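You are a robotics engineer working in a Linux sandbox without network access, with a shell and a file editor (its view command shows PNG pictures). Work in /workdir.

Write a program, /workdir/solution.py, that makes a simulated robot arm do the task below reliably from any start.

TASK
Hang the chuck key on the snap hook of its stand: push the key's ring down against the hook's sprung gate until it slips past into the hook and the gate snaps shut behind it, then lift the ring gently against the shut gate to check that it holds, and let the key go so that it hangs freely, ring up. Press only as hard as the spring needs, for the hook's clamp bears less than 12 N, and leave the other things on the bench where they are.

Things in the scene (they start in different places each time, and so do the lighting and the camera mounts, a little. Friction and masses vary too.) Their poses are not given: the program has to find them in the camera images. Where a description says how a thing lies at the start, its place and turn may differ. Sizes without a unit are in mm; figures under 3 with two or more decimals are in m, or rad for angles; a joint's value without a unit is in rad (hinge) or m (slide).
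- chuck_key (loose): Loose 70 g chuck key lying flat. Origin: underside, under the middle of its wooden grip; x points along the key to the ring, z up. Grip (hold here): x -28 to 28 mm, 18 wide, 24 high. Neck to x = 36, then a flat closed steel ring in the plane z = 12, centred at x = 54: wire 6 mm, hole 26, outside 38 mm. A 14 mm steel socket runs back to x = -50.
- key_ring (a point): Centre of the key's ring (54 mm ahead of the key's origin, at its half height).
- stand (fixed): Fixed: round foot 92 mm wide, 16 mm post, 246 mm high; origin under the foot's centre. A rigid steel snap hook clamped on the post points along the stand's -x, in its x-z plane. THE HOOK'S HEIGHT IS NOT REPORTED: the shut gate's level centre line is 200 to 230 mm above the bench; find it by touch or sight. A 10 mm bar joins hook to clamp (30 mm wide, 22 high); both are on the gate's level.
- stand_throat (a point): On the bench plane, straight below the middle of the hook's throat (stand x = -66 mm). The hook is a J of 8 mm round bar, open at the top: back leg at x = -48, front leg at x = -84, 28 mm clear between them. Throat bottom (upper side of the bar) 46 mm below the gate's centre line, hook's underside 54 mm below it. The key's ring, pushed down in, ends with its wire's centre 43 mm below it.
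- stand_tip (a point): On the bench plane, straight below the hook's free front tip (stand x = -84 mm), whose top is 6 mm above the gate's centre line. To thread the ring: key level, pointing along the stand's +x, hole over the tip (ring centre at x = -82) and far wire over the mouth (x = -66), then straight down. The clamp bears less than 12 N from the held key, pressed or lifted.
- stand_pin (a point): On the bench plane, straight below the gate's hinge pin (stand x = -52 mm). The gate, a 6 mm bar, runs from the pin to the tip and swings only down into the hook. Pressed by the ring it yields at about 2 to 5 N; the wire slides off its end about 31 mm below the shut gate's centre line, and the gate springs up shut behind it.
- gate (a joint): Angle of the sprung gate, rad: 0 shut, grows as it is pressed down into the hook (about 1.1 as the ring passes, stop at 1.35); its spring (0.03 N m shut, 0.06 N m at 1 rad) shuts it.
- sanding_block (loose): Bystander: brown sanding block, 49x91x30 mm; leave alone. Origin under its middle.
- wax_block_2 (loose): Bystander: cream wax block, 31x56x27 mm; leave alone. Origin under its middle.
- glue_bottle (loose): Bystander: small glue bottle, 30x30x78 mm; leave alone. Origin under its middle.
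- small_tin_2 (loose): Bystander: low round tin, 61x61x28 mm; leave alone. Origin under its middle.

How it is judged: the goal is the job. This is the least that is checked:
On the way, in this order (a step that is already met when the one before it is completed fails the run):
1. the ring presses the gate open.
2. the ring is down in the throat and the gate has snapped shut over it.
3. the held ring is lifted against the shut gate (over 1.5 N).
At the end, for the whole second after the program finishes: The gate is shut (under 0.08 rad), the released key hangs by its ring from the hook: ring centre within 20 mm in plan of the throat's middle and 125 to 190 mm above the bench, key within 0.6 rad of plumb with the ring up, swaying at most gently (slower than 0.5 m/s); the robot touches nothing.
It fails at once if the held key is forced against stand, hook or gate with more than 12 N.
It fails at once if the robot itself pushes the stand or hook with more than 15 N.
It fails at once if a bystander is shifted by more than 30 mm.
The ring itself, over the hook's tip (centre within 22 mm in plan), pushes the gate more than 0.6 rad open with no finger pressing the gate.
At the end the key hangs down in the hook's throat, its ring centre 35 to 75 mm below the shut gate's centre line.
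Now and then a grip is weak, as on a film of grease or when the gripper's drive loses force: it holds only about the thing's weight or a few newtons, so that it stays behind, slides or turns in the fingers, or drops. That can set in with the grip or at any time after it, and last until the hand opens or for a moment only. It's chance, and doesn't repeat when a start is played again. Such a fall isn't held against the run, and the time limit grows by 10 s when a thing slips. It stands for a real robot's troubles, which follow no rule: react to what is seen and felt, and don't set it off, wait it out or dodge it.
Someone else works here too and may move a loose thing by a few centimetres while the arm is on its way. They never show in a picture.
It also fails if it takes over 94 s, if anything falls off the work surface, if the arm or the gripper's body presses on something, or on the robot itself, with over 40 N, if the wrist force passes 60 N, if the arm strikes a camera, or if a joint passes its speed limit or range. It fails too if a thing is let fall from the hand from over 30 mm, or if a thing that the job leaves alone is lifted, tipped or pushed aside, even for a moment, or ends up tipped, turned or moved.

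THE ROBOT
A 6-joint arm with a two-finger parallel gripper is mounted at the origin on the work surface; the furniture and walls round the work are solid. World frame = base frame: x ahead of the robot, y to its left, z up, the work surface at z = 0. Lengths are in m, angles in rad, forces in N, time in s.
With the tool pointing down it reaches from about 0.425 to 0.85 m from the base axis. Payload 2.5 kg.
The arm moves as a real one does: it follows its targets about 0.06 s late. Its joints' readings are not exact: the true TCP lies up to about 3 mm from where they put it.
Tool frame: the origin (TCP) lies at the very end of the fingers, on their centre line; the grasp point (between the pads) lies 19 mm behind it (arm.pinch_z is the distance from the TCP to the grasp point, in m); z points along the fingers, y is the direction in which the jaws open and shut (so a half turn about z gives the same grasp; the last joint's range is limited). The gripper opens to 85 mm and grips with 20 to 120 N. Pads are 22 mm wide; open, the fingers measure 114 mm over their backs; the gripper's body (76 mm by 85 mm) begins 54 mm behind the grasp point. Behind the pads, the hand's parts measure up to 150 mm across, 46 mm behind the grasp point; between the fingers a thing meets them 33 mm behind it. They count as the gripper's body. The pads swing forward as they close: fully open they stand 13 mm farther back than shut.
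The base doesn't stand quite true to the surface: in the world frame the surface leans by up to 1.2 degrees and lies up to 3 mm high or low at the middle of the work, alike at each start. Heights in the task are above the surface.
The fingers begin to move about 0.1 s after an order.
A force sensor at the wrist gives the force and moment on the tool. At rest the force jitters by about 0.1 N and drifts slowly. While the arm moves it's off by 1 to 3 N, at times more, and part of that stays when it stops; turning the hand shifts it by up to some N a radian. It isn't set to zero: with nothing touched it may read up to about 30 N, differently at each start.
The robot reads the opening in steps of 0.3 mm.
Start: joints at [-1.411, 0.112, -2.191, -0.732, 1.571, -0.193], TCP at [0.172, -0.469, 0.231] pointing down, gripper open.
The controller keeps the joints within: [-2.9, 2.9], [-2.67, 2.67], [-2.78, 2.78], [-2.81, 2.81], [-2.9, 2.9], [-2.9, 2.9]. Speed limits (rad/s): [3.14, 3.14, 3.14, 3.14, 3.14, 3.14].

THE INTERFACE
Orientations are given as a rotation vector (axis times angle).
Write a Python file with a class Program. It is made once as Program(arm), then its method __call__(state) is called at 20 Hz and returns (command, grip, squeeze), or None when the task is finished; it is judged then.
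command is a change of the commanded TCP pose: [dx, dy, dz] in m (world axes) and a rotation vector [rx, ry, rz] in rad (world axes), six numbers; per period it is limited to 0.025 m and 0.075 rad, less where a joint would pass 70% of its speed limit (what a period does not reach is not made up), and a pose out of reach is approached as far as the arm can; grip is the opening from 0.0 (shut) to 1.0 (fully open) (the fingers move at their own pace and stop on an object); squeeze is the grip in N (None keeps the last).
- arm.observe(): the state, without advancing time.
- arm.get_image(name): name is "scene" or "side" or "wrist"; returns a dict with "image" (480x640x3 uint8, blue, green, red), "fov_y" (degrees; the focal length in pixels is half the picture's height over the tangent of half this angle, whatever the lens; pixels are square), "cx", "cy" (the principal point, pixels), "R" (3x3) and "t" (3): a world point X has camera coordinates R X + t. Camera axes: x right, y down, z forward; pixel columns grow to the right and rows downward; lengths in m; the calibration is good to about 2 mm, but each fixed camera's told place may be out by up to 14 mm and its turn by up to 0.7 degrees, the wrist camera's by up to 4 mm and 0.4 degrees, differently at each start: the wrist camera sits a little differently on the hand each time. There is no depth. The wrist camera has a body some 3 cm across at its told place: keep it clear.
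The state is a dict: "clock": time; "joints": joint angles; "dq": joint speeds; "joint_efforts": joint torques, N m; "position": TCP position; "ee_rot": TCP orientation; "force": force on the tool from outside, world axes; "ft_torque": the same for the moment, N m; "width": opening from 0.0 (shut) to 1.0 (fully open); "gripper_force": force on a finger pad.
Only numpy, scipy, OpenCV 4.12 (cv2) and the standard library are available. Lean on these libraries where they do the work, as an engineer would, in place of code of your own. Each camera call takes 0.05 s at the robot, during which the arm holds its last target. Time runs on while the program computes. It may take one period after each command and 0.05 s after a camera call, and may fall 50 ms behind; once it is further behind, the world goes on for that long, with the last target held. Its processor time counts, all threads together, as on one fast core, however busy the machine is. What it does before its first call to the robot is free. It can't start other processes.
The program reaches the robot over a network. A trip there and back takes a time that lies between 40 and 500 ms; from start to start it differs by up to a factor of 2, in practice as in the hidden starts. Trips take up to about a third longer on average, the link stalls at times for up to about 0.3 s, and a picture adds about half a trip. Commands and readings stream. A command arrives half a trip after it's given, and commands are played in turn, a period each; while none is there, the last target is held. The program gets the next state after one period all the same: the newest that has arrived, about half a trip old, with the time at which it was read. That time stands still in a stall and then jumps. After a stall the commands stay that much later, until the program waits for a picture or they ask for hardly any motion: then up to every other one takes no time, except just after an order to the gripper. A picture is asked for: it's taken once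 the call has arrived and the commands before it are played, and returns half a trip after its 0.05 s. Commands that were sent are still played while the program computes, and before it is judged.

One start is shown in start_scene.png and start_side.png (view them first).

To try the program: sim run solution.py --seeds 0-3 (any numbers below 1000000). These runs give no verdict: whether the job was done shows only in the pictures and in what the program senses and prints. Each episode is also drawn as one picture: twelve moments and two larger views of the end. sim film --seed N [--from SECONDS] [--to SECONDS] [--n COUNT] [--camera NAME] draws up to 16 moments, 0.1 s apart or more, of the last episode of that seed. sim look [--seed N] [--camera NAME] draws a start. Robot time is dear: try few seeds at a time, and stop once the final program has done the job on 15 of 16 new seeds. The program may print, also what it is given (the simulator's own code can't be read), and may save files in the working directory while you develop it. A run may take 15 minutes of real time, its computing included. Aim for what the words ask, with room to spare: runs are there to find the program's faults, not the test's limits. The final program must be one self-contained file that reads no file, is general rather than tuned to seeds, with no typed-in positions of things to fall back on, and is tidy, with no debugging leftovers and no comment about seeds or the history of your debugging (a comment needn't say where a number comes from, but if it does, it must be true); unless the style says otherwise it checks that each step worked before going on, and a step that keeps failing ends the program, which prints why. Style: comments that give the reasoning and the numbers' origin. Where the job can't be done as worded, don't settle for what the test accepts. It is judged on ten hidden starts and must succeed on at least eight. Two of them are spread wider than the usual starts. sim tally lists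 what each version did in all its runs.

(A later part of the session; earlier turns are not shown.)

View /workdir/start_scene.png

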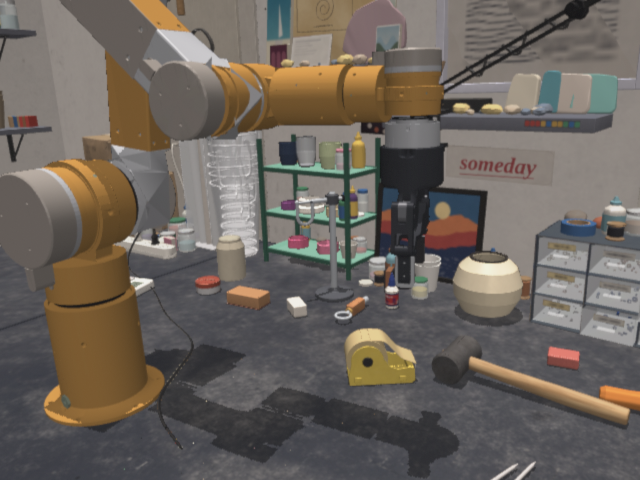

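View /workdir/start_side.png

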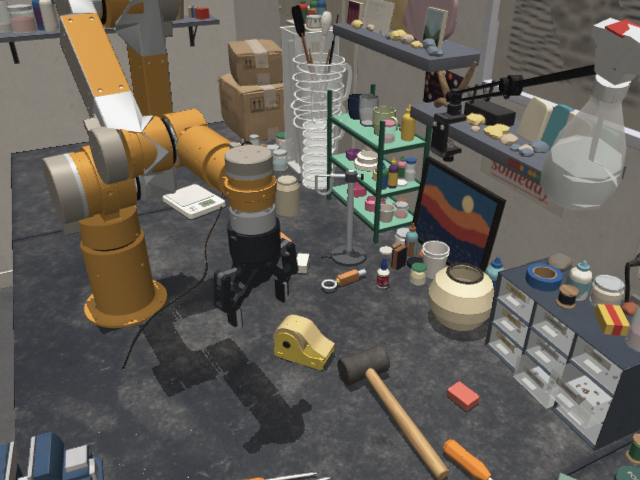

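```bash
cd /workdir && cat p1.py p2.py | cmp - solution.py; wc -l solution.py; cat solution.py
```

```bash
cd /workdir && sim run solution.py --seeds 100-103 2>&1 | tail -80
```

```text
1133 solution.py
"""Hang the chuck key on the snap hook of its stand.

Plan: survey the bench with the wrist camera, pick the key up with the camera over its ring,
push the ring past the gate, lift it against the shut gate, swing the key down towards plumb
about its ring, and let go.

Why the camera is over the ring: ring and hook then show in the same picture, so the errors of
the camera's mount and of the joint readings (several mm each) drop out of their offset.

Why the key is threaded at a slant (seen from above): a key let go level would swing its grip
70 mm down, so the hand tilts first. This arm cannot tilt its hand outwards that close to its
base, but it can tilt it sideways. The ring is round, so threading is the same at any slant.

Poses are 4x4 matrices. Frames: "key" has its origin at the ring's centre, "hook" has its origin
on the gate's centre line at the hook's tip; their axes are those of the task's key and stand.
Dimensions come from the task's description unless a comment says otherwise.
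"""
import cv2
import numpy as np
from scipy.optimize import least_squares, minimize
from scipy.spatial.transform import Rotation

MM = 1e-3
PERIOD = 0.05
EX, EY, EZ = np.eye(3)
UP = EZ
inv = np.linalg.inv


# ---------------------------------------------------------------------------------- geometry

def pose(xyz=(0, 0, 0), yaw=0.0, pitch=0.0, roll=0.0):
    T = np.eye(4)
    T[:3, :3] = Rotation.from_euler("ZYX", [yaw, pitch, roll]).as_matrix()
    T[:3, 3] = xyz
    return T


def pose_of(xyz, rotvec):
    T = np.eye(4)
    T[:3, :3] = cv2.Rodrigues(np.array(rotvec, float))[0]
    T[:3, 3] = xyz
    return T


def apply(T, points):
    return np.asarray(points) @ T[:3, :3].T + T[:3, 3]


def shifted(T, by):
    return pose(by) @ T


def heading(T):
    return np.arctan2(T[1, 0], T[0, 0])


def turn_between(A, B):
    return Rotation.from_matrix(B[:3, :3] @ A[:3, :3].T).as_rotvec()


def unit(v):
    return v / (np.linalg.norm(v, axis=-1, keepdims=True) + 1e-12)


def hand_down(xyz, yaw=0.0, roll=0.0):
    """Tool pose with the fingers down and the camera's side (tool x) towards `yaw`."""
    return pose(xyz, yaw, 0.0, np.pi + roll)


# Link lengths, fitted to logged joint angles and TCP poses (the fit is exact).
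SHOULDER_HEIGHT, SIDE_OFFSET, WRIST_LINK, HAND_LENGTH = 0.3138, 0.0957, 0.227, 0.2328


def arm_plane(tool):
    """The wrist's centre, and level unit vectors along and across the plane the arm folds in."""
    wrist = apply(tool, [0, 0, -HAND_LENGTH])
    swing = np.arctan2(wrist[1], wrist[0]) - np.arcsin(SIDE_OFFSET / np.hypot(*wrist[:2]))
    return wrist, np.array([np.cos(swing), np.sin(swing), 0]), np.array([-np.sin(swing), np.cos(swing), 0])


def wrist_link(tool):
    """The wrist's centre, and the direction in which the long wrist link runs up to it."""
    wrist, _, side = arm_plane(tool)
    return wrist, unit(np.cross(tool[:3, 2], side))


def posture(tool):
    """For a tool pose: the first wrist joint's radius and height, and joints 5 and 6."""
    _, out, side = arm_plane(tool)
    wrist, link = wrist_link(tool)
    first = wrist - WRIST_LINK * link
    return first @ out, first[2], np.arccos(-tool[:3, 2] @ side), np.arctan2(-link @ tool[:3, 1], link @ tool[:3, 0])


# ------------------------------------------------------------------------------ shape models

def rod(start, end, radius, step=1.5):
    """Rows of (point, tangent, radius) along a straight round bar, all in mm."""
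    start, end = np.array(start, float), np.array(end, float)
    points = np.linspace(start, end, int(np.linalg.norm(end - start) / step) + 2)
    return np.c_[points, np.tile(unit(end - start), (len(points), 1)), np.full(len(points), radius)]


def arc(centre, u, v, bend, angles, radius):
    """The same along a circle of radius `bend` in the plane of the axes u and v."""
    c, s = np.cos(angles)[:, None], np.sin(angles)[:, None]
    return np.c_[centre + bend * (c * u + s * v), c * v - s * u, np.full(len(angles), radius)]


def ball(centre, radius):
    """A ball's outline is that of short bars through its centre in all directions."""
    return arc(centre, EX, EY, 0.0, np.linspace(0, np.pi, 12, endpoint=False), radius)


class Shape:
    """What a thing shows to the camera: outlines of round bars, and sharp rims."""

    def __init__(self, bars, rims=np.empty((0, 7)), solids=np.empty((0, 7))):
        bars = np.vstack(bars)
        rows = np.vstack([bars, bars, rims])
        self.points, self.tangents, self.radii = rows[:, :3] * MM, rows[:, 3:6], rows[:, 6] * MM
        self.sides = np.r_[np.ones(len(bars)), -np.ones(len(bars)), -np.ones(len(rims))]
        self.balls = np.vstack([bars, solids])[:, [0, 1, 2, 6]] * MM

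    def outline(self, eye):
        """Outline points, tangents and outward normals, seen from `eye` (all in the shape's frame)."""
        out = self.sides[:, None] * unit(np.cross(self.tangents, self.points - eye))
        points = self.points + self.radii[:, None] * out
        seen = ~hidden(points, eye, self.balls, -0.3 * MM)
        return points[seen], self.tangents[seen], out[seen]

    def balls_at(self, T):
        return np.c_[apply(T, self.balls[:, :3]), self.balls[:, 3]]


def hidden(points, eye, balls, margin):
    """Which points lie inside or behind one of the balls (x, y, z, radius), grown by `margin`."""
    rays, centres = points - eye, balls[:, :3] - eye
    along = np.minimum(unit(rays) @ centres.T, np.linalg.norm(rays, axis=1)[:, None])
    miss = (centres ** 2).sum(axis=1) - 2 * along * (unit(rays) @ centres.T) + along ** 2
    return (miss < (balls[:, 3] + margin) ** 2).any(axis=1)


RING_RADIUS, WIRE_RADIUS, HOOK_RADIUS = 16.0, 3.0, 4.0  # mm
GRIP_TO_RING = 0.054
# In pictures the ring is a polygon, a little inside its nominal circle. With 15.8 mm its
# distance from the camera agrees with the height at which it is felt to meet the gate from above.
RING = arc(0, EX, EY, 15.8, np.linspace(-2.7, 2.7, 56), WIRE_RADIUS)
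FERRULE = rod((-25, 0, 0), (-22, 0, 0), 7.5)  # the brass collar, measured in pictures
SOCKET = rod((-102, 0, 0), (-88, 0, 0), 7)


def key_shape(back, *more):
    """The key, its grip (as four bars along its rounded edges) taken from x = `back` forwards."""
    edges = [rod((back, y, z), (-30, y, z), 3, 3) for y in (-6, 6) for z in (-9, 9)]
    filling = np.vstack([rod((-76, 0, z), (-33, 0, z), 8.8, 3) for z in (-6, 0, 6)])
    return Shape([RING, FERRULE, *edges, *more], solids=filling)


LYING_KEY = key_shape(-78, SOCKET)
HELD_KEY = key_shape(-39)  # the pads hide the rest

# The J runs from the tip down the front leg, round the throat and up the back leg.
HOOK_J = np.vstack([rod((0, 0, 0), (0, 0, -32), HOOK_RADIUS),
                    arc((18, 0, -32), -EX, -EZ, 18, np.linspace(0, np.pi, 38), HOOK_RADIUS),
                    rod((36, 0, -32), (36, 0, 0), HOOK_RADIUS)])
POST = np.array([84.0, 0, 0])  # mm, in the hook's frame
POST_TOP = 0.246
FULL_TURN = np.linspace(0, 2 * np.pi, 32, endpoint=False)
GATE = rod((6, 0, 0), (28, 0, 0), 3)
# Where the 10 mm bar enters the dark clamp: the sharpest cue for the hook's place along x.
BAR_ROOT = arc(POST - 14.6 * EX, EY, EZ, 5, np.linspace(0.4, np.pi - 0.4, 8), 0)
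POST_END = Shape([np.empty((0, 7))], arc(POST, EX, EY, 8, FULL_TURN, 0))


def hook_shape(post_above=None):
    """The hook with its clamp and, if its height over the gate (m) is known, the post's end."""
    bars = [HOOK_J, ball((0, 0, 2), 4), rod((36, 0, 0), (66, 0, 0), 5), GATE]
    rims = [BAR_ROOT, arc(POST + 11 * EZ, EX, EY, 15, FULL_TURN, 0)]
    if post_above is None:
        return Shape(bars, np.vstack(rims))
    rims.append(arc(POST + post_above / MM * EZ, EX, EY, 8, FULL_TURN, 0))
    return Shape(bars, np.vstack(rims), rod(POST, POST + (post_above / MM - 8) * EZ, 7.5))


# ------------------------------------------------------------------------------------ vision

CELL = 2 * MM  # pixel size of the plan views
EDGE_FLOOR = 0.04  # weaker edges are ignored; set by eye against the bench's mottling


class View:
    """One calibrated picture."""

    def __init__(self, shot):
        self.camera = np.eye(4)  # world to camera
        self.camera[:3, :3], self.camera[:3, 3] = shot["R"], shot["t"]
        self.eye = inv(self.camera)[:3, 3]
        f = shot["image"].shape[0] / 2 / np.tan(np.radians(shot["fov_y"]) / 2)
        self.K = np.array([[f, 0, shot["cx"]], [0, f, shot["cy"]], [0, 0, 1]])
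        self.bgr = cv2.GaussianBlur(shot["image"].astype(np.float32), (0, 0), 0.6)

    def project(self, points):
        p = apply(self.camera, points) @ self.K.T
        return p[:, :2] / p[:, 2:]

    def plan(self, channel, origin, size, z):
        """A channel redrawn as seen from straight above, true to scale at the height z."""
        to_world = np.array([[CELL, 0, origin[0]], [0, CELL, origin[1]], [0, 0, z], [0, 0, 1]])
        return cv2.warpPerspective(channel, self.K @ self.camera[:3] @ to_world, size,
                                   flags=cv2.INTER_LINEAR | cv2.WARP_INVERSE_MAP)

    def steel(self):
        """Bright and colourless; logarithmic, so that contrast is the same in light and shade."""
        low, high = self.bgr.min(axis=2), self.bgr.max(axis=2)
        return np.log(np.maximum(1.5 * low - 0.5 * high, 0.4 * low) + 20)

    def wood(self):
        """1 for the grip's orange, in light or shade; 0 for grey, yellow and green."""
        b, g, r = cv2.split(self.bgr)
        return np.clip((np.minimum(r - b, 4 * (r - g)) / (r + 20) - 0.15) / 0.25, 0, 1) * (g > b)

    def blue(self):
        b, g, r = cv2.split(self.bgr)
        return (b > 1.5 * np.maximum(g, r) + 10).astype(np.float32)

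    def edge_strength(self, pixels, normals, offsets):
        """Relative colour change per pixel across an outline, at each offset along its normal."""
        at = (pixels[:, None] + offsets[:, None] * normals[:, None]).astype(np.float32)
        along = (normals[:, None, ::-1] * [1, -1]).astype(np.float32)
        profile = sum(cv2.remap(self.bgr, at + k * along, None, cv2.INTER_LINEAR,
                                borderMode=cv2.BORDER_REPLICATE) for k in (-1, 0, 1)) / 3
        slope = np.gradient(profile, offsets, axis=1)
        strength = np.linalg.norm(slope, axis=2) / (np.linalg.norm(profile, axis=2).mean(axis=1)[:, None] + 30)
        # Key and hook are mostly brighter than what lies behind them.
        return strength * np.where(slope.sum(axis=2) < 0, 1.0, 0.5)


def template_axes(yaw, half):
    """x and y (mm) of a square template's pixels, in axes turned by `yaw`."""
    u, v = np.meshgrid(*2 * [np.arange(-half, half + 1) * CELL / MM])
    return u * np.cos(yaw) + v * np.sin(yaw), v * np.cos(yaw) - u * np.sin(yaw)


def contrast(plan, inside, outside):
    """For every place in a plan view: the mean under one mask minus the mean under another."""
    return cv2.filter2D(plan, -1, (inside / inside.sum() - outside / outside.sum()).astype(np.float32))


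def thin_and_bright(plan):
    """1 where something narrower than 18 mm is clearly (65%) brighter than its surroundings."""
    disc = cv2.getStructuringElement(cv2.MORPH_ELLIPSE, (9, 9))
    return np.clip(cv2.morphologyEx(plan, cv2.MORPH_TOPHAT, disc) / 0.5, 0, 1)


def peaks(score, count):
    """(row, column) of the highest local maxima."""
    found = np.argwhere(score == cv2.dilate(score, np.ones((9, 9))))
    return found[np.argsort(-score[tuple(found.T)])[:count]]


def patch(plan, at, half):
    return cv2.getRectSubPix(plan, (2 * half + 1, 2 * half + 1), (float(at[1]), float(at[0])))


def search_key(view, centre, half, z):
    """Rough pose of the lying key: a bright ring with an orange bar beside it. Score 0 to 1."""
    origin, size = np.asarray(centre[:2]) - half, (int(2 * half / CELL),) * 2
    r = np.hypot(*template_axes(0, 13))
    rings = contrast(thin_and_bright(view.plan(view.steel(), origin, size, z)),
                     abs(r - RING_RADIUS) < 2, (abs(r - 23) < 2) | (r < 10))
    wood = view.plan(view.wood(), origin, size, z + 0.006)
    candidates = [(at, patch(wood, at, 42)) for at in peaks(rings, 12)]
    best = (0.0, None)
    for yaw in np.radians(np.arange(0, 360, 3)):
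        x, y = template_axes(yaw, 42)
        along = abs(x + GRIP_TO_RING / MM) < 26
        grip, flanks = along & (abs(y) < 7), along & (abs(abs(y) - 18) < 4)
        for at, around in candidates:
            score = max(rings[tuple(at)], 0) * (around[grip].mean() - around[flanks].mean())
            if score > best[0]:
                best = (score, pose([*(origin + CELL * at[::-1]), z], yaw))
    return best


def search_hook(views):
    """Rough pose of the hook: the post's bright top, with a bright bar running out below it.

    Only at the true height do the views agree. Score 0 to 1.
    """
    origin, size = np.array([0.33, -0.30]), (210, 350)  # the bench in front of the robot
    steel = [view.steel() for view in views]
    r = np.hypot(*template_axes(0, 8))

    def plans(z):
        return [view.plan(channel, origin, size, z) for view, channel in zip(views, steel)]

    tops = np.max([np.mean([np.tanh(2 * contrast(plan, r < 7, abs(r - 12) < 2.5))
                            for plan in plans(POST_TOP + lean)], axis=0)
                   for lean in (-0.006, 0, 0.006)], axis=0)
    levels = np.arange(0.194, 0.240, 0.005)  # 200 to 230 mm, and the bench's lean
    layers = [np.mean([thin_and_bright(plan) for plan in plans(z)], axis=0) for z in levels]
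    places = peaks(tops, 40)
    around = np.array([[patch(layer, at, 52) for layer in layers] for at in places])
    best = (0.0, None)
    for yaw in np.radians(np.arange(-80, 81, 2)):
        x, y = template_axes(yaw, 52)
        off_bar = np.hypot(x - np.clip(x, -85, -19), y)
        bar = around[..., off_bar < 3].mean(axis=2) - around[..., (abs(off_bar - 10) < 3) & (x < -19)].mean(axis=2)
        score = bar * tops[tuple(places.T)].clip(0)[:, None]
        i, j = np.unravel_index(score.argmax(), score.shape)
        if score[i, j] > best[0]:
            best = (score[i, j], pose([*(origin + CELL * places[i][::-1]), levels[j]], yaw) @ pose(-POST * MM))
    return best


def search_bottle(view, centre):
    """Places (x, y) of blue blobs near `centre` of about the size of the glue bottle's nozzle."""
    origin = np.asarray(centre[:2]) - 0.16
    plan = view.plan(view.blue(), origin, (160, 160), 0.062)  # the nozzle's middle, judged in pictures
    _, _, stats, middles = cv2.connectedComponentsWithStats((plan > 0.5).astype(np.uint8))
    area = stats[:, cv2.CC_STAT_AREA] * (CELL / MM) ** 2
    return origin + CELL * middles[(area > 40) & (area < 600)]


def fit_shape(shape, views, start, spread, reach, blockers=None, pivot=np.eye(4)):
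    """Refine a pose until the shape's outline lies on the edges in the pictures.

    spread: how far `start` may be out, as (x, y, z, roll, pitch, yaw) about `pivot` in the
    shape's own axes. reach: how far to search in the pictures, in pixels. blockers: balls
    (world frame) that hide parts of the shape. Returns the pose, and the share of the visible
< truncated lines 334-830 >
...from self.rise()
        for place in sorted(LOOKOUTS, key=lambda place: np.linalg.norm(place[:2, 3] - near[:2])):
            yield from self.travel(place)
            view = self.look()
            key = locate_key(view, [SHELVES_X - 0.24, view.eye[1]], 0.24, 0.012)
            if key is not None:
                self.key = key
                return view
        raise Failure("the key is nowhere to be seen on the bench")

    def measure_key(self, view):
        """Update the lying key's pose; returns how far its ends have moved, or None if unseen."""
        key = locate_key(view, self.key[:3, 3], 0.13, self.key[2, 3])
        if key is None:
            return None
        ends = [[0, 0, 0], [-0.1, 0, 0]]
        moved = np.linalg.norm((apply(key, ends) - apply(self.key, ends))[:, :2], axis=1).max()
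        self.key = key
        return moved

    # ---- gripping

    def reach_for_key(self, view):
        """Bring the open fingers round the key's grip. False if the key has to be found anew.

        Somebody may move things, so each stage looks again and starts over if the key has moved.
        """
        stages = [(0.10, 0.02), (0.035, 0.006), (0.0, 0.004)]  # height over the grasp, move allowed
        stage, bottles = 0, []
        for _ in range(10):
            if stage < 2:  # lower down the camera may no longer see the bottle
                seen = search_bottle(view, self.key[:3, 3])
                bottles = seen if len(seen) else bottles
            self.obstacles = obstacles = np.vstack([stand_balls(self.hook), bottle_balls(bottles), FURNITURE])
            tool, gap = plan_grasp(self.key, obstacles)
            if gap < -0.006:  # the boxes round the hand have corners that the hand has not
                raise Failure("the key lies where the hand cannot get at it")
            height, allowed = stages[stage]
            if stage == 0:
                path = straight_path(self.target, backed(tool, height))[0]
                if min(hand_gap(path(share), obstacles) for share in np.linspace(0, 1, 12)) < min(gap, 0.02):
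                    yield from self.rise()
                    yield from self.move(self.raised(tool))
                yield from self.travel(backed(tool, height))
                yield from self.note_free_reading()
            elif (yield from self.feel(backed(tool, height), 0.1 if stage == 1 and gap > 0.015 else 0.035, 7.0)):
                self.say("the fingers met something on the way down")
                if self.target[2, 3] > tool[2, 3] + 0.005:  # any lower, it is the bench: deep enough
                    allowed = -1
                yield from self.travel(backed(self.target, 0.002))
            view = self.look()
            moved = self.measure_key(view)
            if moved is None:
                return False
            if moved > allowed:
                self.say(f"the key is {moved / MM:.0f} mm from where it was seen; reaching again")
                if stage:
                    yield from self.move(backed(self.target, 0.10 - height))
                stage = 0
            elif stage < 2:
                stage += 1
            else:
                return True
        return False

    def close_jaws(self):
        self.grasp = self.target
        self.grip = self.first_grip = inv(self.tool()) @ self.key
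        self.opening, self.squeeze = 0.0, SQUEEZE
        for tick in range(30):
            yield np.zeros(6)
            if tick > 5 and self.state["gripper_force"] > 0.8 * SQUEEZE:
                break
        yield from self.wait(0.1)

    def measure_first_grip(self):
        if not 0.013 < self.jaw_gap() < 0.0205:  # 18 mm, less what the pads give
            raise Regrip(f"the jaws stopped at {self.jaw_gap() / MM:.0f} mm")
        # The pads have centred the key and squared it up; its place along them remains.
        middle = apply(self.grip, [-GRIP_TO_RING, 0, 0]) * [1, 0, 1]
        guess = pose(middle, 0, -np.arcsin(self.grip[2, 0]), np.pi) @ pose([GRIP_TO_RING, 0, 0])
        view = self.look()
        key, support = fit_shape(HELD_KEY, [view], self.tool() @ guess,
                                 np.array([4 * MM, 4 * MM, 4 * MM, 0.005, 0.005, 0.02]), 20)
        if support < 0.45:
            raise Regrip("it does not sit square in the jaws")
        self.grip = self.first_grip = inv(self.tool()) @ key

    def measure_grip(self, view):
        """Update the key's pose in the hand."""
        if self.jaw_gap() < 0.008:
            raise Regrip("it has fallen out of the fingers")
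        key = measure_held_key(view, self.tool() @ self.grip, hook_shape().balls_at(self.hook))
        if key is None:
            raise Regrip("it has moved far in the fingers")
        self.grip = inv(self.tool()) @ key

    def grip_is_weak(self):
        return self.state["gripper_force"] < 0.6 * SQUEEZE

    def require_firm_grip(self):
        moved = np.linalg.norm((self.grip - self.first_grip)[:3, 3])
        if moved > 0.006:  # the pads alone let the ring yield about 0.5 mm per N
            raise Regrip(f"its ring has moved {moved / MM:.0f} mm in the fingers")
        if self.grip_is_weak():
            raise Regrip("the gripper has lost its force")

    def pick(self):
        """Grip the key and lift it a little; raises Regrip unless it is then held well."""
        self.opening = JAW_GAP / OPEN_WIDTH
        view = self.look() if self.key is not None else None
        for _ in range(3):
            if view is None or self.measure_key(view) is None:
                view = yield from self.find_key(LOOKOUTS[0][:3, 3] if self.key is None else self.target[:3, 3])
            if (yield from self.reach_for_key(view)):
                break
            view = None
        else:
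            raise Failure("could not get the fingers round the key")
        yield from self.close_jaws()
        if not upright(self.target) or abs(self.key[2, :2]).max() > 0.1:
            # Such a grip is shallow and askew, good only for moving the key to a better place:
            # where it was first gripped, or else a little to one side.
            if self.home is None:
                self.grasp = shifted(self.target, plan_shift(self.key, self.target, self.obstacles))
            else:
                self.grasp = self.home @ inv(self.grip)
            yield from self.move(shifted(self.target, UP * 0.006), 0.1)
            raise Regrip("it lies too awkwardly for a good grip and is being moved")
        self.measure_first_grip()
        if self.home is None:
            self.home = self.tool() @ self.grip
        self.require_firm_grip()
        yield from self.travel(backed(self.target, 0.025), 0.1)
        self.measure_grip(self.look())
        self.require_firm_grip()

    def put_down(self):
        """Lay the key on the bench, if it is still in the hand, and open the hand above it."""
        if self.jaw_gap() > 0.008:
            if np.linalg.norm((self.target - self.grasp)[:3, 3]) > 0.04:
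                yield from self.rise()
                yield from self.move(self.raised(self.grasp))
                yield from self.travel(backed(self.grasp, 0.09))  # a key that has turned reaches 73 mm down
                self.squeeze = 20.0  # lets the bench push a turned key flat
            yield from self.feel(shifted(self.grasp, UP * 0.001), 0.04, 9.0)
            self.key = self.grasp @ self.first_grip
        self.opening = JAW_GAP / OPEN_WIDTH
        yield from self.wait(0.5)
        yield from self.travel(backed(self.target, max(0.11 - self.target[2, 3], 0)))

    # ---- hanging

    def key_in_hook(self):
        return inv(self.hook) @ self.tool() @ self.grip

    def hand_for(self, key_in_hook):
        return self.hook @ key_in_hook @ inv(self.grip)

    def fits(self, tool):
        """Whether the hand can go there; not so if the key has turned far in the fingers."""
        return within_reach(tool) and hand_gap(tool, stand_balls(self.hook)) > 0.002

    def threading(self, height):
        """Tool pose that holds the level ring round the tip, `height` mm above the gate."""
        return self.hand_for(pose(np.array([THREAD_X, 0, height]) * MM, self.slant))

    def wire_height(self):
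        """Height (mm) over the gate's centre line of the part of the ring that is inside the hook."""
        wire = apply(self.key_in_hook(), RING[:, :3] * MM)
        return wire[np.argmax(wire[:, 0] - 3 * abs(wire[:, 1])), 2] / MM

    def track(self, spread, reach):
        """Measure the key in the hand and the hook's place (to within `spread` mm) in one picture."""
        view = self.look()
        self.measure_grip(view)
        hook, support = fit_shape(hook_shape(self.post_above), [view], self.hook,
                                  np.r_[np.array(spread) * MM, 1e-3, 1e-3, 1e-3], reach,
                                  HELD_KEY.balls_at(self.tool() @ self.grip))
        if support > 0.3:
            self.hook = hook
        return support > 0.3

    def thread(self):
        """Carry the key to the hook and get its ring behind the gate; True if the gate passed its test."""
        yield from self.rise()
        yield from self.move(self.raised(self.threading(0)))
        yield from self.travel(self.threading(40))
        # The hand has turned since the hook was measured, and the camera mount's error with it.
        seen = self.track((4, 4, 1), 14)
        self.require_firm_grip()
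        for _ in range(3):
            yield from self.travel(self.threading(ABOVE_TIP), 0.1)
            seen = self.track((1.5, 1.5, 0.7), 5) if seen else self.track((4, 4, 1), 16)
            self.require_firm_grip()
            if not seen:
                continue
            if (yield from self.press()):
                tested = yield from self.test_gate()
                if tested is not None:
                    return tested
            self.say("the ring did not get behind the gate; trying again")
        raise Failure("the hook could not be seen well, or the ring not be brought behind the gate")

    def press(self):
        """Push the ring down into the throat. True if it is behind the gate, else it is taken out."""
        free = yield from self.mean_force(2)
        trouble = None
        try:
            # The gate takes up to 5 N and the clamp bears 12. Pausing with the gate half open
            # shows whether the grip bears its push, while the key can still be taken out again.
            for depth in (GATE_HALF_OPEN, THROAT):
                stopped = yield from self.feel(self.threading(depth), 0.022, 7.5, free, self.grip_is_weak)
                self.measure_grip(self.look())
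                if self.wire_height() < -34:
                    return True
                self.require_firm_grip()
                if stopped:
                    break
        except Regrip as why:
            trouble = why
        # An open gate only ever pushes the ring up; a pull downwards means that it has shut over it.
        if (yield from self.move(shifted(self.target, UP * 0.06), 0.02, 0.3, lambda: free[2] - self.force()[2] > 3.0)):
            yield self.command(self.tool())
            return True
        if trouble:
            raise trouble
        return False

    def test_gate(self):
        """Lift the ring against the gate.

        True if the gate is shut above it and holds, False if the grip gives way, and None if
        nothing stops the ring.
        """
        for _ in range(3):
            under = self.threading(UNDER_GATE)
            if not self.fits(under):
                break
            yield from self.feel(under, 0.035, 5.0)
            free = yield from self.mean_force(5)
            # The held ring yields 0.5 mm per N, so at 3 mm/s the pull ends near 4.5 N: well
            # between the 1.5 N that are asked for and the clamp's 12 N.
            yield from self.move(shifted(self.target, UP * 0.011), 0.003, 0.1,
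                                 lambda: free[2] - self.force()[2] > 3.0 or np.linalg.norm(self.force() - free) > 5.5)
            pull = free[2] - (yield from self.mean_force(7))[2]
            self.say(f"lifted the ring with {pull:.1f} N")
            if pull > 2.5:
                return True
            try:
                self.measure_grip(self.look())
            except Regrip:
                break
            if self.wire_height() > -3:
                return None
            # The key has turned in the fingers. Take the load off, then level it for another try.
            yield from self.feel(shifted(self.target, -UP * 0.008), 0.03, 6.0)
        return False

    def swing_down(self):
        """Turn the key about its ring towards plumb, and lower the ring nearly onto the hook."""
        def tool_at(pitch, room=None):
            return self.hand_for(ring_in_throat(self.slant, pitch, room)[0])

        def touching():
            return np.linalg.norm(self.force() - free) > 4.5

        if not self.fits(tool_at(0)):
            raise Regrip("the key has turned too far in the fingers to be swung")
        yield from self.feel(tool_at(0), 0.04, 7.5)
        self.track((1, 1, 1), 4)
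        pitch, touches = 0.0, 0
        while touches < 3:
            # Planned anew at each step, in case the key has turned in the fingers.
            left = max(swing_options(self.hook, self.slant, self.grip), default=(0, 0))[1] - pitch
            if left < 0.05:
                break
            # Steps of at most 0.3 rad: a 4 mm error in the pivot then moves the ring only 1.2 mm.
            step = left / np.ceil(left / 0.3)
            free = self.force()
            touched = ((yield from self.move(tool_at(pitch), 0.03, 0.15, touching, 0.3))
                       or (yield from self.follow(lambda share: tool_at(pitch + share * step), step / 0.35, 0.5, touching)))
            yield from self.settle()
            self.track((1.5, 1.5, 1.5), 6)
            pitch = np.arcsin(self.key_in_hook()[2, 0])
            if touched:
                self.say("the ring touched the hook during the swing")
                touches += 1
        yield from self.feel(tool_at(pitch, 1.2), 0.01, 2.5)
        height = apply(self.key_in_hook(), [-GRIP_TO_RING, 0, 0])[2] / MM
        self.say(f"letting go {np.pi / 2 - pitch:.2f} rad from plumb, "
                 f"the grip {height - HANGING_GRIP:.0f} mm above where it will hang")

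    def let_go(self):
        """Open, draw back, and watch the key until it hangs nearly still."""
        self.opening = 0.06 / OPEN_WIDTH
        yield from self.wait(0.4)
        yield from self.travel(withdrawn(self.target, self.hook, self.slant), 0.15)
        calm = 0
        for _ in range(40):
            calm = calm + 1 if hangs_plumb(self.look(), self.hook) else 0
            if calm == 6:  # about a second, nearly two swings of a pendulum this long
                return
            yield from self.wait(0.05)
        raise Failure("the key is not seen to hang plumb from the hook")
```

```text
seed 100: ran (49.53 s, 0.81 s of it while the program computed)
  peaks (forces smoothed over 0.04 s; joint_speed as a share of its limit): {'wrist_N': 6.82, 'joint_speed': 0.57}
  printed:
    [  8.2 s] hook's tip at [0.48  0.033 0.221], heading -0.20; threading at a slant of -0.68
    [ 34.2 s] lifted the ring with 4.4 N
    [ 42.7 s] letting go 0.69 rad from plumb, the grip 18 mm above where it will hang
    [ 48.2 s] done: the gate held and the key hangs
seed 101: ran (47.55 s, 0.91 s of it while the program computed)
  peaks (forces smoothed over 0.04 s; joint_speed as a share of its limit): {'wrist_N': 7.37, 'joint_speed': 0.4}
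  printed:
    [  8.2 s] hook's tip at [0.452 0.057 0.225], heading -0.23; threading at a slant of -0.73
    [ 32.2 s] lifted the ring with 4.7 N
    [ 41.9 s] letting go 0.54 rad from plumb, the grip 12 mm above where it will hang
    [ 46.2 s] done: the gate held and the key hangs
seed 102: ran (66.73 s, 1.23 s of it while the program computed)
  peaks (forces smoothed over 0.04 s; joint_speed as a share of its limit): {'wrist_N': 16.1, 'joint_speed': 0.42}; upsets: ['chuck_key was moved 26 mm at 11.2 s']
  printed:
    [  8.2 s] hook's tip at [0.519 0.132 0.22 ], heading 0.04; threading at a slant of -0.89
    [ 12.9 s] the key is 28 mm from where it was seen; reaching again
    [ 23.1 s] the key needs a new grip: its ring has moved 6 mm in the fingers
    [ 50.7 s] lifted the ring with 4.1 N
    [ 60.2 s] letting go 0.57 rad from plumb, the grip 14 mm above where it will hang
    [ 65.4 s] done: the gate held and the key hangs
seed 103: ran (46.63 s, 0.81 s of it while the program computed)
  peaks (forces smoothed over 0.04 s; joint_speed as a share of its limit): {'wrist_N': 6.16, 'joint_speed': 0.39}; upsets: ['chuck_key was moved 18 mm at 10.9 s']
  printed:
    [  8.1 s] hook's tip at [0.499 0.076 0.205], heading 0.20; threading at a slant of 0.73
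    [ 30.9 s] lifted the ring with 4.4 N
    [ 40.3 s] letting go 0.63 rad from plumb, the grip 16 mm above where it will hang
    [ 45.3 s] done: the gate held and the key hangs
seed 100 drawn, picture: /workdir/pics/film_73_100.png
seed 101 drawn, picture: /workdir/pics/film_73_101.png
seed 102 drawn, picture: /workdir/pics/film_73_102.png
seed 103 drawn, picture: /workdir/pics/film_73_103.png
4 run
```

View /workdir/pics/film_73_102.png

```bash
cd /workdir && sed -n 330,600p solution.py
```

```bash
cd /workdir && sed -n 600,835p solution.py
```

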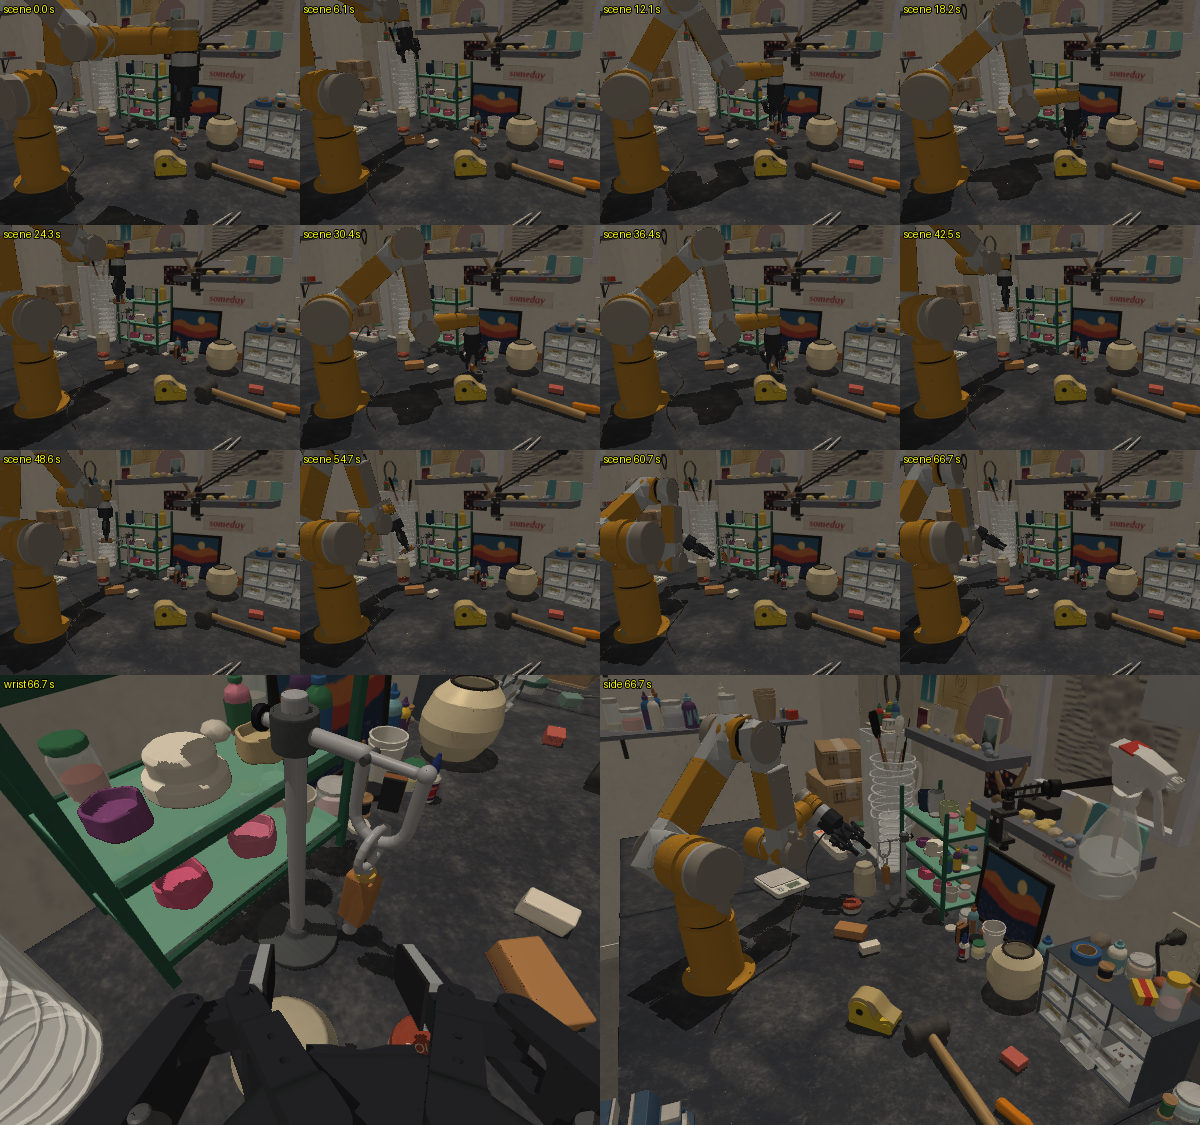

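```text
    spread: how far `start` may be out, as (x, y, z, roll, pitch, yaw) about `pivot` in the
    shape's own axes. reach: how far to search in the pictures, in pixels. blockers: balls
    (world frame) that hide parts of the shape. Returns the pose, and the share of the visible
    outline that has an edge under it.
    """
    def moved(step):
        return start @ pivot @ pose_of((step * spread)[:3], (step * spread)[3:]) @ inv(pivot)

    def match(view, T, window, slide):
        points, tangents, out = shape.outline(apply(inv(T), view.eye))
        world = apply(T, points)
        pixels = view.project(world)
        normals = unit(view.project(apply(T, points + MM * tangents)) - pixels)[:, ::-1] * [1, -1]
        normals *= np.sign(((view.project(apply(T, points + MM * out)) - pixels) * normals).sum(axis=1))[:, None]
        keep = (abs(pixels - [320, 240]) < [316, 236]).all(axis=1)
        if blockers is not None:
            keep &= ~hidden(world, view.eye, blockers, 1.5 * MM)
        if keep.sum() < 10:
            return None
        points, pixels, normals = points[keep], pixels[keep], normals[keep]
        offsets = np.arange(-1.5 * slide - window, 1.5 * slide + window + 0.1, 0.5)
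        strength = view.edge_strength(pixels, normals, offsets)
        rows, expected = np.arange(len(points)), np.zeros(len(points))
        if slide:
            # Slide the whole outline first: single points would snap to the wrong edges.
            shifts = np.mgrid[-slide:slide + 1, -slide:slide + 1].reshape(2, -1).T
            columns = np.rint((shifts @ normals.T - offsets[0]) * 2).astype(int)
            expected = normals @ shifts[np.sqrt(np.minimum(strength, 0.3))[rows, columns].sum(axis=1).argmax()]
        weight = np.exp(-2 * ((offsets - expected[:, None]) / window) ** 2)
        crest = np.pad((strength[:, 1:-1] >= strength[:, :-2]) & (strength[:, 1:-1] > strength[:, 2:]), ((0, 0), (1, 1)))
        k = np.clip((strength * crest * weight).argmax(axis=1), 1, len(offsets) - 2)
        before, top, after = (strength[rows, k + i] for i in (-1, 0, 1))
        offset = offsets[k] + np.clip(0.25 * (before - after) / np.minimum(before - 2 * top + after, -1e-9), -0.25, 0.25)
        trust = np.clip(top / EDGE_FLOOR - 1, 0, 1) * (abs(offset - expected) < window)
        return view, points, pixels + offset[:, None] * normals, normals, trust

    def misses(step):
        T = moved(step)
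        return np.concatenate([((view.project(apply(T, points)) - edges) * normals).sum(axis=1)
                               for view, points, edges, normals, _ in matches])

    step = np.zeros(6)
    for window, slide in ((4, reach), (3, 0), (2, 0)):
        matches = [m for m in (match(view, moved(step), window, slide) for view in views) if m]
        if not matches:
            return start, 0.0
        trust = np.concatenate([m[-1] for m in matches])
        # Misses count less the larger they are (stray edges); the pull towards `start` does not.
        for soft in ([slide, 1.0] if slide else [0.2 * window]):
            step = least_squares(lambda s: np.r_[trust * soft * np.arctan(misses(s) / soft), s],
                                 step, method="lm", xtol=1e-3, ftol=1e-3).x
    return moved(step), np.mean((trust > 0) & (abs(misses(step)) < 1))


def measure_hook(views, rough):
    """The hook's pose, the height of the post's end over it, and the fit's support."""
    spread = np.array([5 * MM, 5 * MM, 8 * MM, 0.012, 0.012, 0.05])  # the bench leans up to 0.02 rad
    hook, _ = fit_shape(hook_shape(), views, rough, spread, 12)
    end, _ = fit_shape(POST_END, views, hook @ pose(UP * (POST_TOP - hook[2, 3])),
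                       np.array([2 * MM, 2 * MM, 6 * MM, 1e-3, 1e-3, 1e-3]), 6)
    post_above = (inv(hook) @ end)[2, 3]
    hook, support = fit_shape(hook_shape(post_above), views, hook, spread, 2)
    return hook, post_above, support


def measure_held_key(view, expected, blockers):
    """Pose of the key in the fingers, near `expected` or turned and slid from it; None if unseen."""
    pads = pose([-GRIP_TO_RING, 0, 0])  # between flat pads it can only slide, or turn about this point
    key, support = fit_shape(HELD_KEY, [view], expected, np.array([1.5 * MM, 0.5 * MM, 0.5 * MM, 0.003, 0.05, 0.005]),
                             6, blockers, pads)
    if support > 0.5:  # a right fit gets 0.55 or more even in deep shade, a wrong one about 0.2
        return key
    spread = np.array([6 * MM, 0.5 * MM, 3 * MM, 0.003, 0.1, 0.005])
    other, other_support = max((fit_shape(HELD_KEY, [view], expected @ pads @ pose(pitch=turn) @ inv(pads),
                                          spread, 20, blockers, pads) for turn in np.arange(-1.0, 1.21, 0.2)),
                               key=lambda fit: fit[1])
    if other_support > max(support + 0.1, 0.42):
        return other
    return key if support > 0.33 else None


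def locate_key(view, centre, half, z):
    """Pose of the key on the bench within `half` of `centre`; None if it is not there."""
    score, rough = search_key(view, centre, half, z)
    if score < 0.25:  # about 0.9 when it lies flat and free
        return None
    spread = np.array([5 * MM, 5 * MM, 8 * MM, 0.015, 0.02, 0.08])
    # The rough heading can be a step out, and the grip's inner edges would then catch the outline.
    key, support = max((fit_shape(LYING_KEY, [view], rough @ pose(yaw=turn), spread, 8) for turn in (-0.05, 0, 0.05)),
                       key=lambda fit: fit[1])
    if support < 0.65:  # after a fall it may lie propped up on something
        spread[2:5] = 12 * MM, 0.2, 0.2
        key, support = max((key, support), fit_shape(LYING_KEY, [view], rough, spread, 8), key=lambda fit: fit[1])
    return key if support > 0.5 else None


HANGING_GRIP = -43 - RING_RADIUS - GRIP_TO_RING / MM  # mm over the gate: the wire rests at -43


def hangs_plumb(view, hook):
    """Whether there is wood all along the line where the grip of a plumb key would be.

    The grip is 9 to 15 mm to either side of that line, so it passes within about 0.15 rad.
    """
    line = apply(hook, rod((18, 0, HANGING_GRIP + 18), (18, 0, HANGING_GRIP - 22), 0)[:, :3] * MM)
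    return cv2.remap(view.wood(), view.project(line)[None].astype(np.float32), None, cv2.INTER_LINEAR).mean() > 0.7


# ---------------------------------------------------------------------------------- planning

JOINT_6_RANGE = 2.84  # the controller stops at 2.9
# With the first wrist joint 0.129 m from the shoulder the elbow is at its limit, and the two
# housings (radii about 0.05 and 0.075 m in pictures) nearly touch.
FOLD_LIMIT = 0.16
JAW_GAP = 0.036  # the 18 mm grip, plus 9 mm a side for the camera's error
# The fingertips end this far below the key's middle, so 12 - 6 = 6 mm above the bench: more
# than the 4 mm by which the camera's mount may be out.
GRASP_DEPTH = 0.006
THREAD_X = 2.0  # mm: the ring's centre at stand x = -82
# The bench's fixed furnishings, as balls (x, y, z, radius) to keep clear of; measured in pictures.
SHELVES_X = 0.65
FURNITURE = np.array([[SHELVES_X + 20, 0, 0.15, 20],  # shelves at the back: so large a ball is a wall
                      [0.655, -0.372, 0.060, 0.075],  # pot
                      [0.292, -0.322, 0.040, 0.040], [0.328, -0.358, 0.025, 0.035],  # tape dispenser
                      [0.360, -0.438, 0.025, 0.030], [0.400, -0.438, 0.025, 0.030],  # mallet's head
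                      [0.505, 0.250, 0.030, 0.040], [0.505, 0.250, 0.075, 0.040]])  # jar


def within_reach(tool):
    """The elbow keeps off its limit, the wrist off the base, the bench and its singularity."""
    radius, height, q5, q6 = posture(tool)
    return (np.hypot(radius, height - SHOULDER_HEIGHT) > FOLD_LIMIT and radius > 0.15 and height > 0.17
            and 0.55 < q5 < np.pi - 0.55 and abs(q6) < JOINT_6_RANGE)


def straight_path(start, goal):
    """Poses along a straight line (0..1), turning the way round that keeps joint 6 in its range.

    Also returns the distance and the angle covered.
    """
    line, turn = goal[:3, 3] - start[:3, 3], turn_between(start, goal)

    def path(share):
        T = pose_of([0, 0, 0], share * turn) @ start
        T[:3, 3] = start[:3, 3] + share * line
        return T

    if abs(np.diff([posture(path(share))[3] for share in np.linspace(0, 1, 9)])).max() > np.pi:
        turn = turn - 2 * np.pi * unit(turn)
    return path, np.linalg.norm(line), np.linalg.norm(turn)


def stand_balls(hook):
    """Balls that fill the post, the clamp, the hook and the foot's rim."""
    post = apply(hook, POST * MM)
    bars = apply(hook, np.vstack([HOOK_J, rod((0, 0, 0), POST, 0)])[::3, :3] * MM)
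    return np.array([[*post[:2], z, 0.010] for z in np.arange(0, POST_TOP, 0.01)] + [[*post, 0.02]]
                    + [[*point, 0.005] for point in bars]
                    + [[post[0] + 0.04 * np.cos(a), post[1] + 0.04 * np.sin(a), 0.003, 0.006] for a in FULL_TURN])


def bottle_balls(places):
    return np.array([[*place, z, 0.015] for place in places for z in (0.015, 0.03, 0.045, 0.063)]).reshape(-1, 4)


def hand_gap(tool, obstacles):
    """Least distance between the hand (jaws at JAW_GAP or less) and balls."""
    # Boxes (half x, half y, from, to behind the TCP): fingers, two stages of links, body.
    # The stages' widths are estimates between the fingers' backs and the hand's widest part.
    boxes = [(0.014, JAW_GAP / 2 + 0.015, 0, 0.040), (0.020, 0.056, 0.040, 0.075),
             (0.020, 0.070, 0.075, 0.120), (0.038, 0.043, 0.073, 0.280)]
    local = apply(inv(tool), obstacles[:, :3])
    gaps = [np.linalg.norm(np.maximum(abs(local + [0, 0, (a + b) / 2]) - [x, y, (b - a) / 2], 0), axis=1)
            for x, y, a, b in boxes]
    gaps.append(np.linalg.norm(local - [0.080, -0.019, -0.142], axis=1) - 0.025)  # the camera's told place
    wrist, link = wrist_link(tool)
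    for back in np.arange(0, WRIST_LINK, 0.03):  # about 90 mm thick in pictures
        gaps.append(np.linalg.norm(obstacles[:, :3] - wrist + back * link, axis=1) - 0.045)
    return (np.min(gaps, axis=0) - obstacles[:, 3]).min()


def backed(tool, distance):
    return tool @ pose([0, 0, -distance])


def plan_grasp(key, obstacles):
    """Tool pose for gripping the lying key, and the room round the hand on its way in.

    Upright, unless something tall stands so close that the hand has to lean away from it.
    """
    middle = apply(key, [-GRIP_TO_RING, 0, 0])
    best = (-np.inf, None, -np.inf)
    for tilt in (0, 0.3, -0.3, 0.55, -0.55):
        for lean in (0, 0.2, -0.2, 0.35, -0.35, 0.5, -0.5):
            tool = pose(middle, heading(key), tilt) @ hand_down([0, 0, 0], 0, lean) @ pose([0, 0, GRASP_DEPTH])
            tool = shifted(tool, UP * (abs(lean) * JAW_GAP / 2 + abs(tilt) * 0.011))  # the pads' low corner
            # Joint 6 misses a sector of 0.6 rad. There the closing pads turn the key the rest.
            radius, height, _, q6 = posture(tool)
            tool = tool @ pose(yaw=np.clip(q6, -JOINT_6_RANGE, JOINT_6_RANGE) - q6)
            if np.hypot(radius, height - SHOULDER_HEIGHT) < FOLD_LIMIT - 0.015 or radius < 0.135:
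                continue
            gap = min(hand_gap(backed(tool, d), obstacles) for d in np.arange(0, 0.27, 0.03))
            if lean == tilt == 0 and gap > 0.004:
                return tool, gap
            merit = min(gap, 0.004) / MM - 8 * abs(lean) - 10 * abs(tilt)  # room up to 4 mm comes first
            if merit > best[0]:
                best = (merit, tool, gap)
    return best[1:]


def plan_shift(key, tool, obstacles):
    """The short slide of the gripped key that best makes room for an upright hand."""
    body = apply(key, np.linspace([0, 0, 0], [-0.1, 0, 0], 8))
    straight = pose(key[:3, 3], heading(key)) @ hand_down([-GRIP_TO_RING, 0, -GRASP_DEPTH])

    def merit(shift):
        key_gap = (np.linalg.norm((body + shift)[:, None] - obstacles[:, :3], axis=2) - obstacles[:, 3]).min()
        worst = min(hand_gap(shifted(tool, share * shift), obstacles) for share in (0.3, 0.6, 1))
        room = min(hand_gap(backed(shifted(straight, shift), d), obstacles) for d in (0, 0.04, 0.08))
        # The ring reaches 19 mm from the key's axis. Getting there unharmed counts tenfold.
        return 10 * (min(key_gap - 0.022, 0) + min(worst - 0.004, 0)) + min(room, 0.015) - 0.1 * np.linalg.norm(shift)

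    return max((d * np.array([np.cos(a), np.sin(a), 0]) for d in (0.025, 0.038) for a in FULL_TURN[::2]), key=merit)


def upright(tool):
    return tool[2, 2] < -np.cos(0.1)


def ring_gaps(centre, normal):
    """Room (mm) between the ring and each point of the hook's J; in the hook's frame."""
    d = HOOK_J[:, :3] - centre
    along = d @ normal
    across = np.sqrt(np.maximum((d ** 2).sum(axis=1) - along ** 2, 0))
    return np.hypot(across - RING_RADIUS, along) - WIRE_RADIUS - HOOK_RADIUS


def ring_in_throat(slant, pitch, room=None):
    """Pose of the key in the hook's frame with its ring round the J, and the ring's room (mm).

    The ring is centred on the bar where the bar runs most nearly square to it or, if `room`
    is given, slid down from there until only that much room is left.
    """
    key = pose(yaw=slant, pitch=-pitch)
    normal = key[:3, 2]
    angle = np.arctan2(-normal[0], normal[2])
    centre = np.array([18 - 17.5 * np.cos(angle), 0, -32 - 17.5 * np.sin(angle)])
    if room is not None:
        lower = minimize(lambda c: c[2] + 0.02 * np.sum((c - centre) ** 2), centre, method="SLSQP",
                         bounds=[(c - 9, c + 9) for c in centre],
                         constraints={"type": "ineq", "fun": lambda c: ring_gaps(c, normal) - room}).x
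        if ring_gaps(lower, normal).min() > room - 0.3:
            centre = lower
    return shifted(key, centre * MM), ring_gaps(centre, normal).min()


def withdrawn(tool, hook, slant):
    """Where the opened hand goes: sideways and up, for straight back would be towards the base."""
    return shifted(tool, hook[:3, :3] @ [0, -np.sign(slant) * 0.06, 0.04])


def swing_options(hook, slant, grip):
    """(merit, pitch) for each pitch that the key can be swung to; a low key and room score."""
    for pitch in np.radians(np.arange(0, 70.1, 2.5)):
        key, room = ring_in_throat(slant, pitch)
        tool = hook @ key @ inv(grip)
        # 4 mm is about twice what the ring strays from one picture of the swing to the next.
        if room < 4.0 or not all(within_reach(T) for T in (tool, withdrawn(tool, hook, slant))):
            return
        if pitch > 0.5 and hand_gap(tool, FURNITURE) < 0.015:  # until then the hand is above it all
            return
```

```text
            return
        yield -apply(key, [-GRIP_TO_RING, 0, 0])[2] / MM + 2 * room, pitch


def plan_slant(hook):
    """The key's heading against the hook's that lets it be swung closest to hanging."""
    grip = inv(hand_down([-GRIP_TO_RING, 0, -GRASP_DEPTH]))
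    slants = np.radians([side * a for a in range(30, 91, 3) for side in (1, -1)])
    options = [(merit, slant) for slant in slants for merit, _ in swing_options(hook, slant, grip)]
    return max(options)[1] if options else None


# ----------------------------------------------------------------------------------- program

class Failure(Exception):
    """A step cannot be done; the program stops and says why."""


class Regrip(Exception):
    """The key is lost, or not held well enough to go on with."""


OPEN_WIDTH = 0.085
# The pads must bear the gate's push, up to 5 N on a lever of 65 mm. Much more is worse: at
# 100 N the key can spring round between the fingertips when it touches something hard.
SQUEEZE = 50.0
TRAVEL_HEIGHT = 0.285  # fingertips and key pass above the 246 mm post
# Heights of the level ring over the gate's centre line, mm.
ABOVE_TIP = 15  # the tip's top is at 6 and the wire's radius is 3
GATE_HALF_OPEN = -8  # the gate's push is at its strongest by here
THROAT = -41  # the wire leaves the gate at -31 and would land on the hook at -43
UNDER_GATE = -11  # wire and gate, each of radius 3, meet at -6
# Pairs of places to look for the hook from; the second pair is higher and sees more. The hand
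# rolls towards the middle, which also shows how the force sensor's offset turns with it.
SURVEY = [[hand_down([0.50, -0.05, z], 0, 0.25), hand_down([0.50, 0.12, z], 0, -0.25)] for z in (0.38, 0.44)]
# Places to look for the key from. Together they cover the bench in front of the robot.
LOOKOUTS = [hand_down([x, y, 0.35]) for x, y in ((0.45, -0.20), (0.47, 0.02), (0.45, 0.22), (0.36, -0.40))]


class Program:
    """Each step is a generator that yields one command per period."""

    def __init__(self, arm):
        self.arm = arm
        self.state = arm.observe()
        self.fresh = True  # False while the link stalls
        self.target = self.tool()  # the commanded pose
        self.opening, self.squeeze = 1.0, SQUEEZE
        self.free_readings = []  # (orientation, force) with nothing touched
        self.offset_in_tool = np.zeros(3)
        self.hook = self.post_above = self.slant = None
        self.key = None  # its pose on the bench
        self.obstacles = None  # balls that fill whatever stands round it
        self.home = None  # a clear place on the bench: where it was first gripped
        self.grasp = None  # the tool's pose for putting the held key down
        self.first_grip = self.grip = None  # the key's pose in the tool's frame, then and now
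        self.steps = self.run()

    def __call__(self, state):
        self.fresh = state["clock"] > self.state["clock"]
        self.state = state
        try:
            return next(self.steps), self.opening, self.squeeze
        except StopIteration:
            return None
        except Failure as why:
            self.say(f"stopped: {why}")
            return None

    def say(self, text):
        print(f"[{self.state['clock']:5.1f} s] {text}")

    def run(self):
        yield from self.find_hook()
        for _ in range(5):
            try:
                yield from self.pick()
                tested = yield from self.thread()
                break
            except Regrip as why:
                self.say(f"the key needs a new grip: {why}")
                yield from self.put_down()
        else:
            raise Failure("the key could not be held well enough in five tries")
        try:
            yield from self.swing_down()
        except Regrip as why:  # the ring is behind the gate, so the hook catches the key
            self.say(f"letting go early: {why}")
        yield from self.let_go()
        if not tested:
            raise Failure("the key hangs, but could not be lifted against the gate")
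        self.say("done: the gate held and the key hangs")

    # ---- sensing

    def tool(self):
        return pose_of(self.state["position"], self.state["ee_rot"])

    def jaw_gap(self):
        return self.state["width"] * OPEN_WIDTH

    def force(self):
        """Wrist force without the part of the sensor's offset that turns with the hand."""
        return self.state["force"] - self.tool()[:3, :3] @ self.offset_in_tool

    def mean_force(self, count):
        readings = []
        while len(readings) < count:
            yield np.zeros(6)
            if self.fresh:
                readings.append(self.force())
        return np.mean(readings, axis=0)

    def note_free_reading(self):
        """Fit force = R * offset_in_tool + constant to the readings taken with nothing touched."""
        force = yield from self.mean_force(3)
        R = self.tool()[:3, :3]
        self.free_readings.append((R, force + R @ self.offset_in_tool))
        A = np.vstack([np.c_[R, np.eye(3)] for R, _ in self.free_readings])
        b = np.concatenate([f for _, f in self.free_readings])
        self.offset_in_tool = np.linalg.lstsq(A, b, rcond=0.02)[0][:3]

    def look(self):
        view = View(self.arm.get_image("wrist"))
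        self.state = self.arm.observe()
        return view

    # ---- moving

    def command(self, target):
        change = np.r_[target[:3, 3] - self.target[:3, 3], turn_between(self.target, target)]
        self.target = target
        return change

    def wait(self, seconds):
        for _ in range(round(seconds / PERIOD)):
            yield np.zeros(6)

    def settle(self):
        """Wait until the arm stands still at its target (or, pressing on something, near it)."""
        still = 0
        for tick in range(30):
            yield np.zeros(6)
            there = np.linalg.norm(self.state["position"] - self.target[:3, 3]) < 1.5 * MM or tick > 12
            if self.fresh:
                still = still + 1 if there and abs(self.state["dq"]).max() < 0.015 else 0
            if still >= 2 and tick >= 3:
                return

    def follow(self, path, seconds, ramp, blocked=None):
        """Run through path(0..1) at an even pace, with smooth ramps, for the arm is springy.

        Stops early, and returns True, when blocked() does.
        """
        pace = np.convolve(np.ones(int(seconds / PERIOD) + 1), np.hanning(round(ramp / PERIOD) + 2)[1:-1])
        for share in np.cumsum(pace) / pace.sum():
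            while blocked and not self.fresh:  # no news from the force sensor, so no further step
                yield np.zeros(6)
            if blocked and blocked():
                return True
            yield self.command(path(share))
        return False

    def move(self, goal, speed=0.3, ramp=0.5, blocked=None, turn_rate=1.3):
        """Straight to `goal`. The controller allows 0.5 m/s and 1.5 rad/s.

        Tilting is slower: it swings the long wrist link, and with it the whole arm.
        """
        path, distance, angle = straight_path(self.target, goal)
        tilt = np.linalg.norm(goal[:3, 2] - self.target[:3, 2])
        return (yield from self.follow(path, max(distance / speed, angle / turn_rate, tilt / 0.5), ramp, blocked))

    def travel(self, goal, speed=0.3):
        """Move in free air and stop; the arm's own reading then serves as the commanded pose."""
        yield from self.move(goal, speed)
        yield from self.settle()
        self.target = self.tool()

    def feel(self, goal, speed, limit, rest=None, unless=lambda: False):
        """Move until the force is `limit` away from `rest` (else from now); True if stopped early."""
        if rest is None:
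            rest = yield from self.mean_force(2)
        stopped = yield from self.move(goal, speed, 0.3, turn_rate=0.3,
                                       blocked=lambda: np.linalg.norm(self.force() - rest) > limit or unless())
        if stopped:
            yield self.command(self.tool())  # take back what was already on its way
        yield from self.settle()
        return stopped

    def raised(self, tool):
        """The pose at travel height from which the hand reaches `tool` along its fingers."""
        return backed(tool, max(TRAVEL_HEIGHT - tool[2, 3], 0) / -tool[2, 2])

    def rise(self):
        if self.target[2, 3] < TRAVEL_HEIGHT - 0.005:
            yield from self.move(self.raised(self.target))

    # ---- finding things

    def find_hook(self):
        yield from self.note_free_reading()
        for places in SURVEY:
            views = []
            for place in places:
                yield from self.travel(place)
                yield from self.note_free_reading()
                views.append(self.look())
            score, rough = search_hook(views)
            if score < 0.35:  # the hook scores about 0.7
                continue
            views = []
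            for side in (0.07, -0.07):  # a closer stereo pair across the hook, which also shows the J
                place = hand_down(apply(rough, [-0.016, side - 0.019, 0]), heading(rough))
                place[2, 3] = TRAVEL_HEIGHT + 0.005
                yield from self.travel(place)
                views.append(self.look())
            self.hook, self.post_above, support = measure_hook(views, rough)
            if support > 0.33:  # 0.45 and more is usual
                break
        else:
            raise Failure("the hook was not found")
        self.slant = plan_slant(self.hook)
        if self.slant is None:
            raise Failure("the hook is out of reach")
        self.say(f"hook's tip at {np.round(self.hook[:3, 3], 3)}, heading {heading(self.hook):.2f}; "
                 f"threading at a slant of {self.slant:.2f}")

    def find_key(self, near):
        """Look for the key from above, first where it is thought to be. Returns the view of it."""
        yield from self.rise()
        for place in sorted(LOOKOUTS, key=lambda place: np.linalg.norm(place[:2, 3] - near[:2])):
            yield from self.travel(place)
            view = self.look()
            key = locate_key(view, [SHELVES_X - 0.24, view.eye[1]], 0.24, 0.012)
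            if key is not None:
                self.key = key
```

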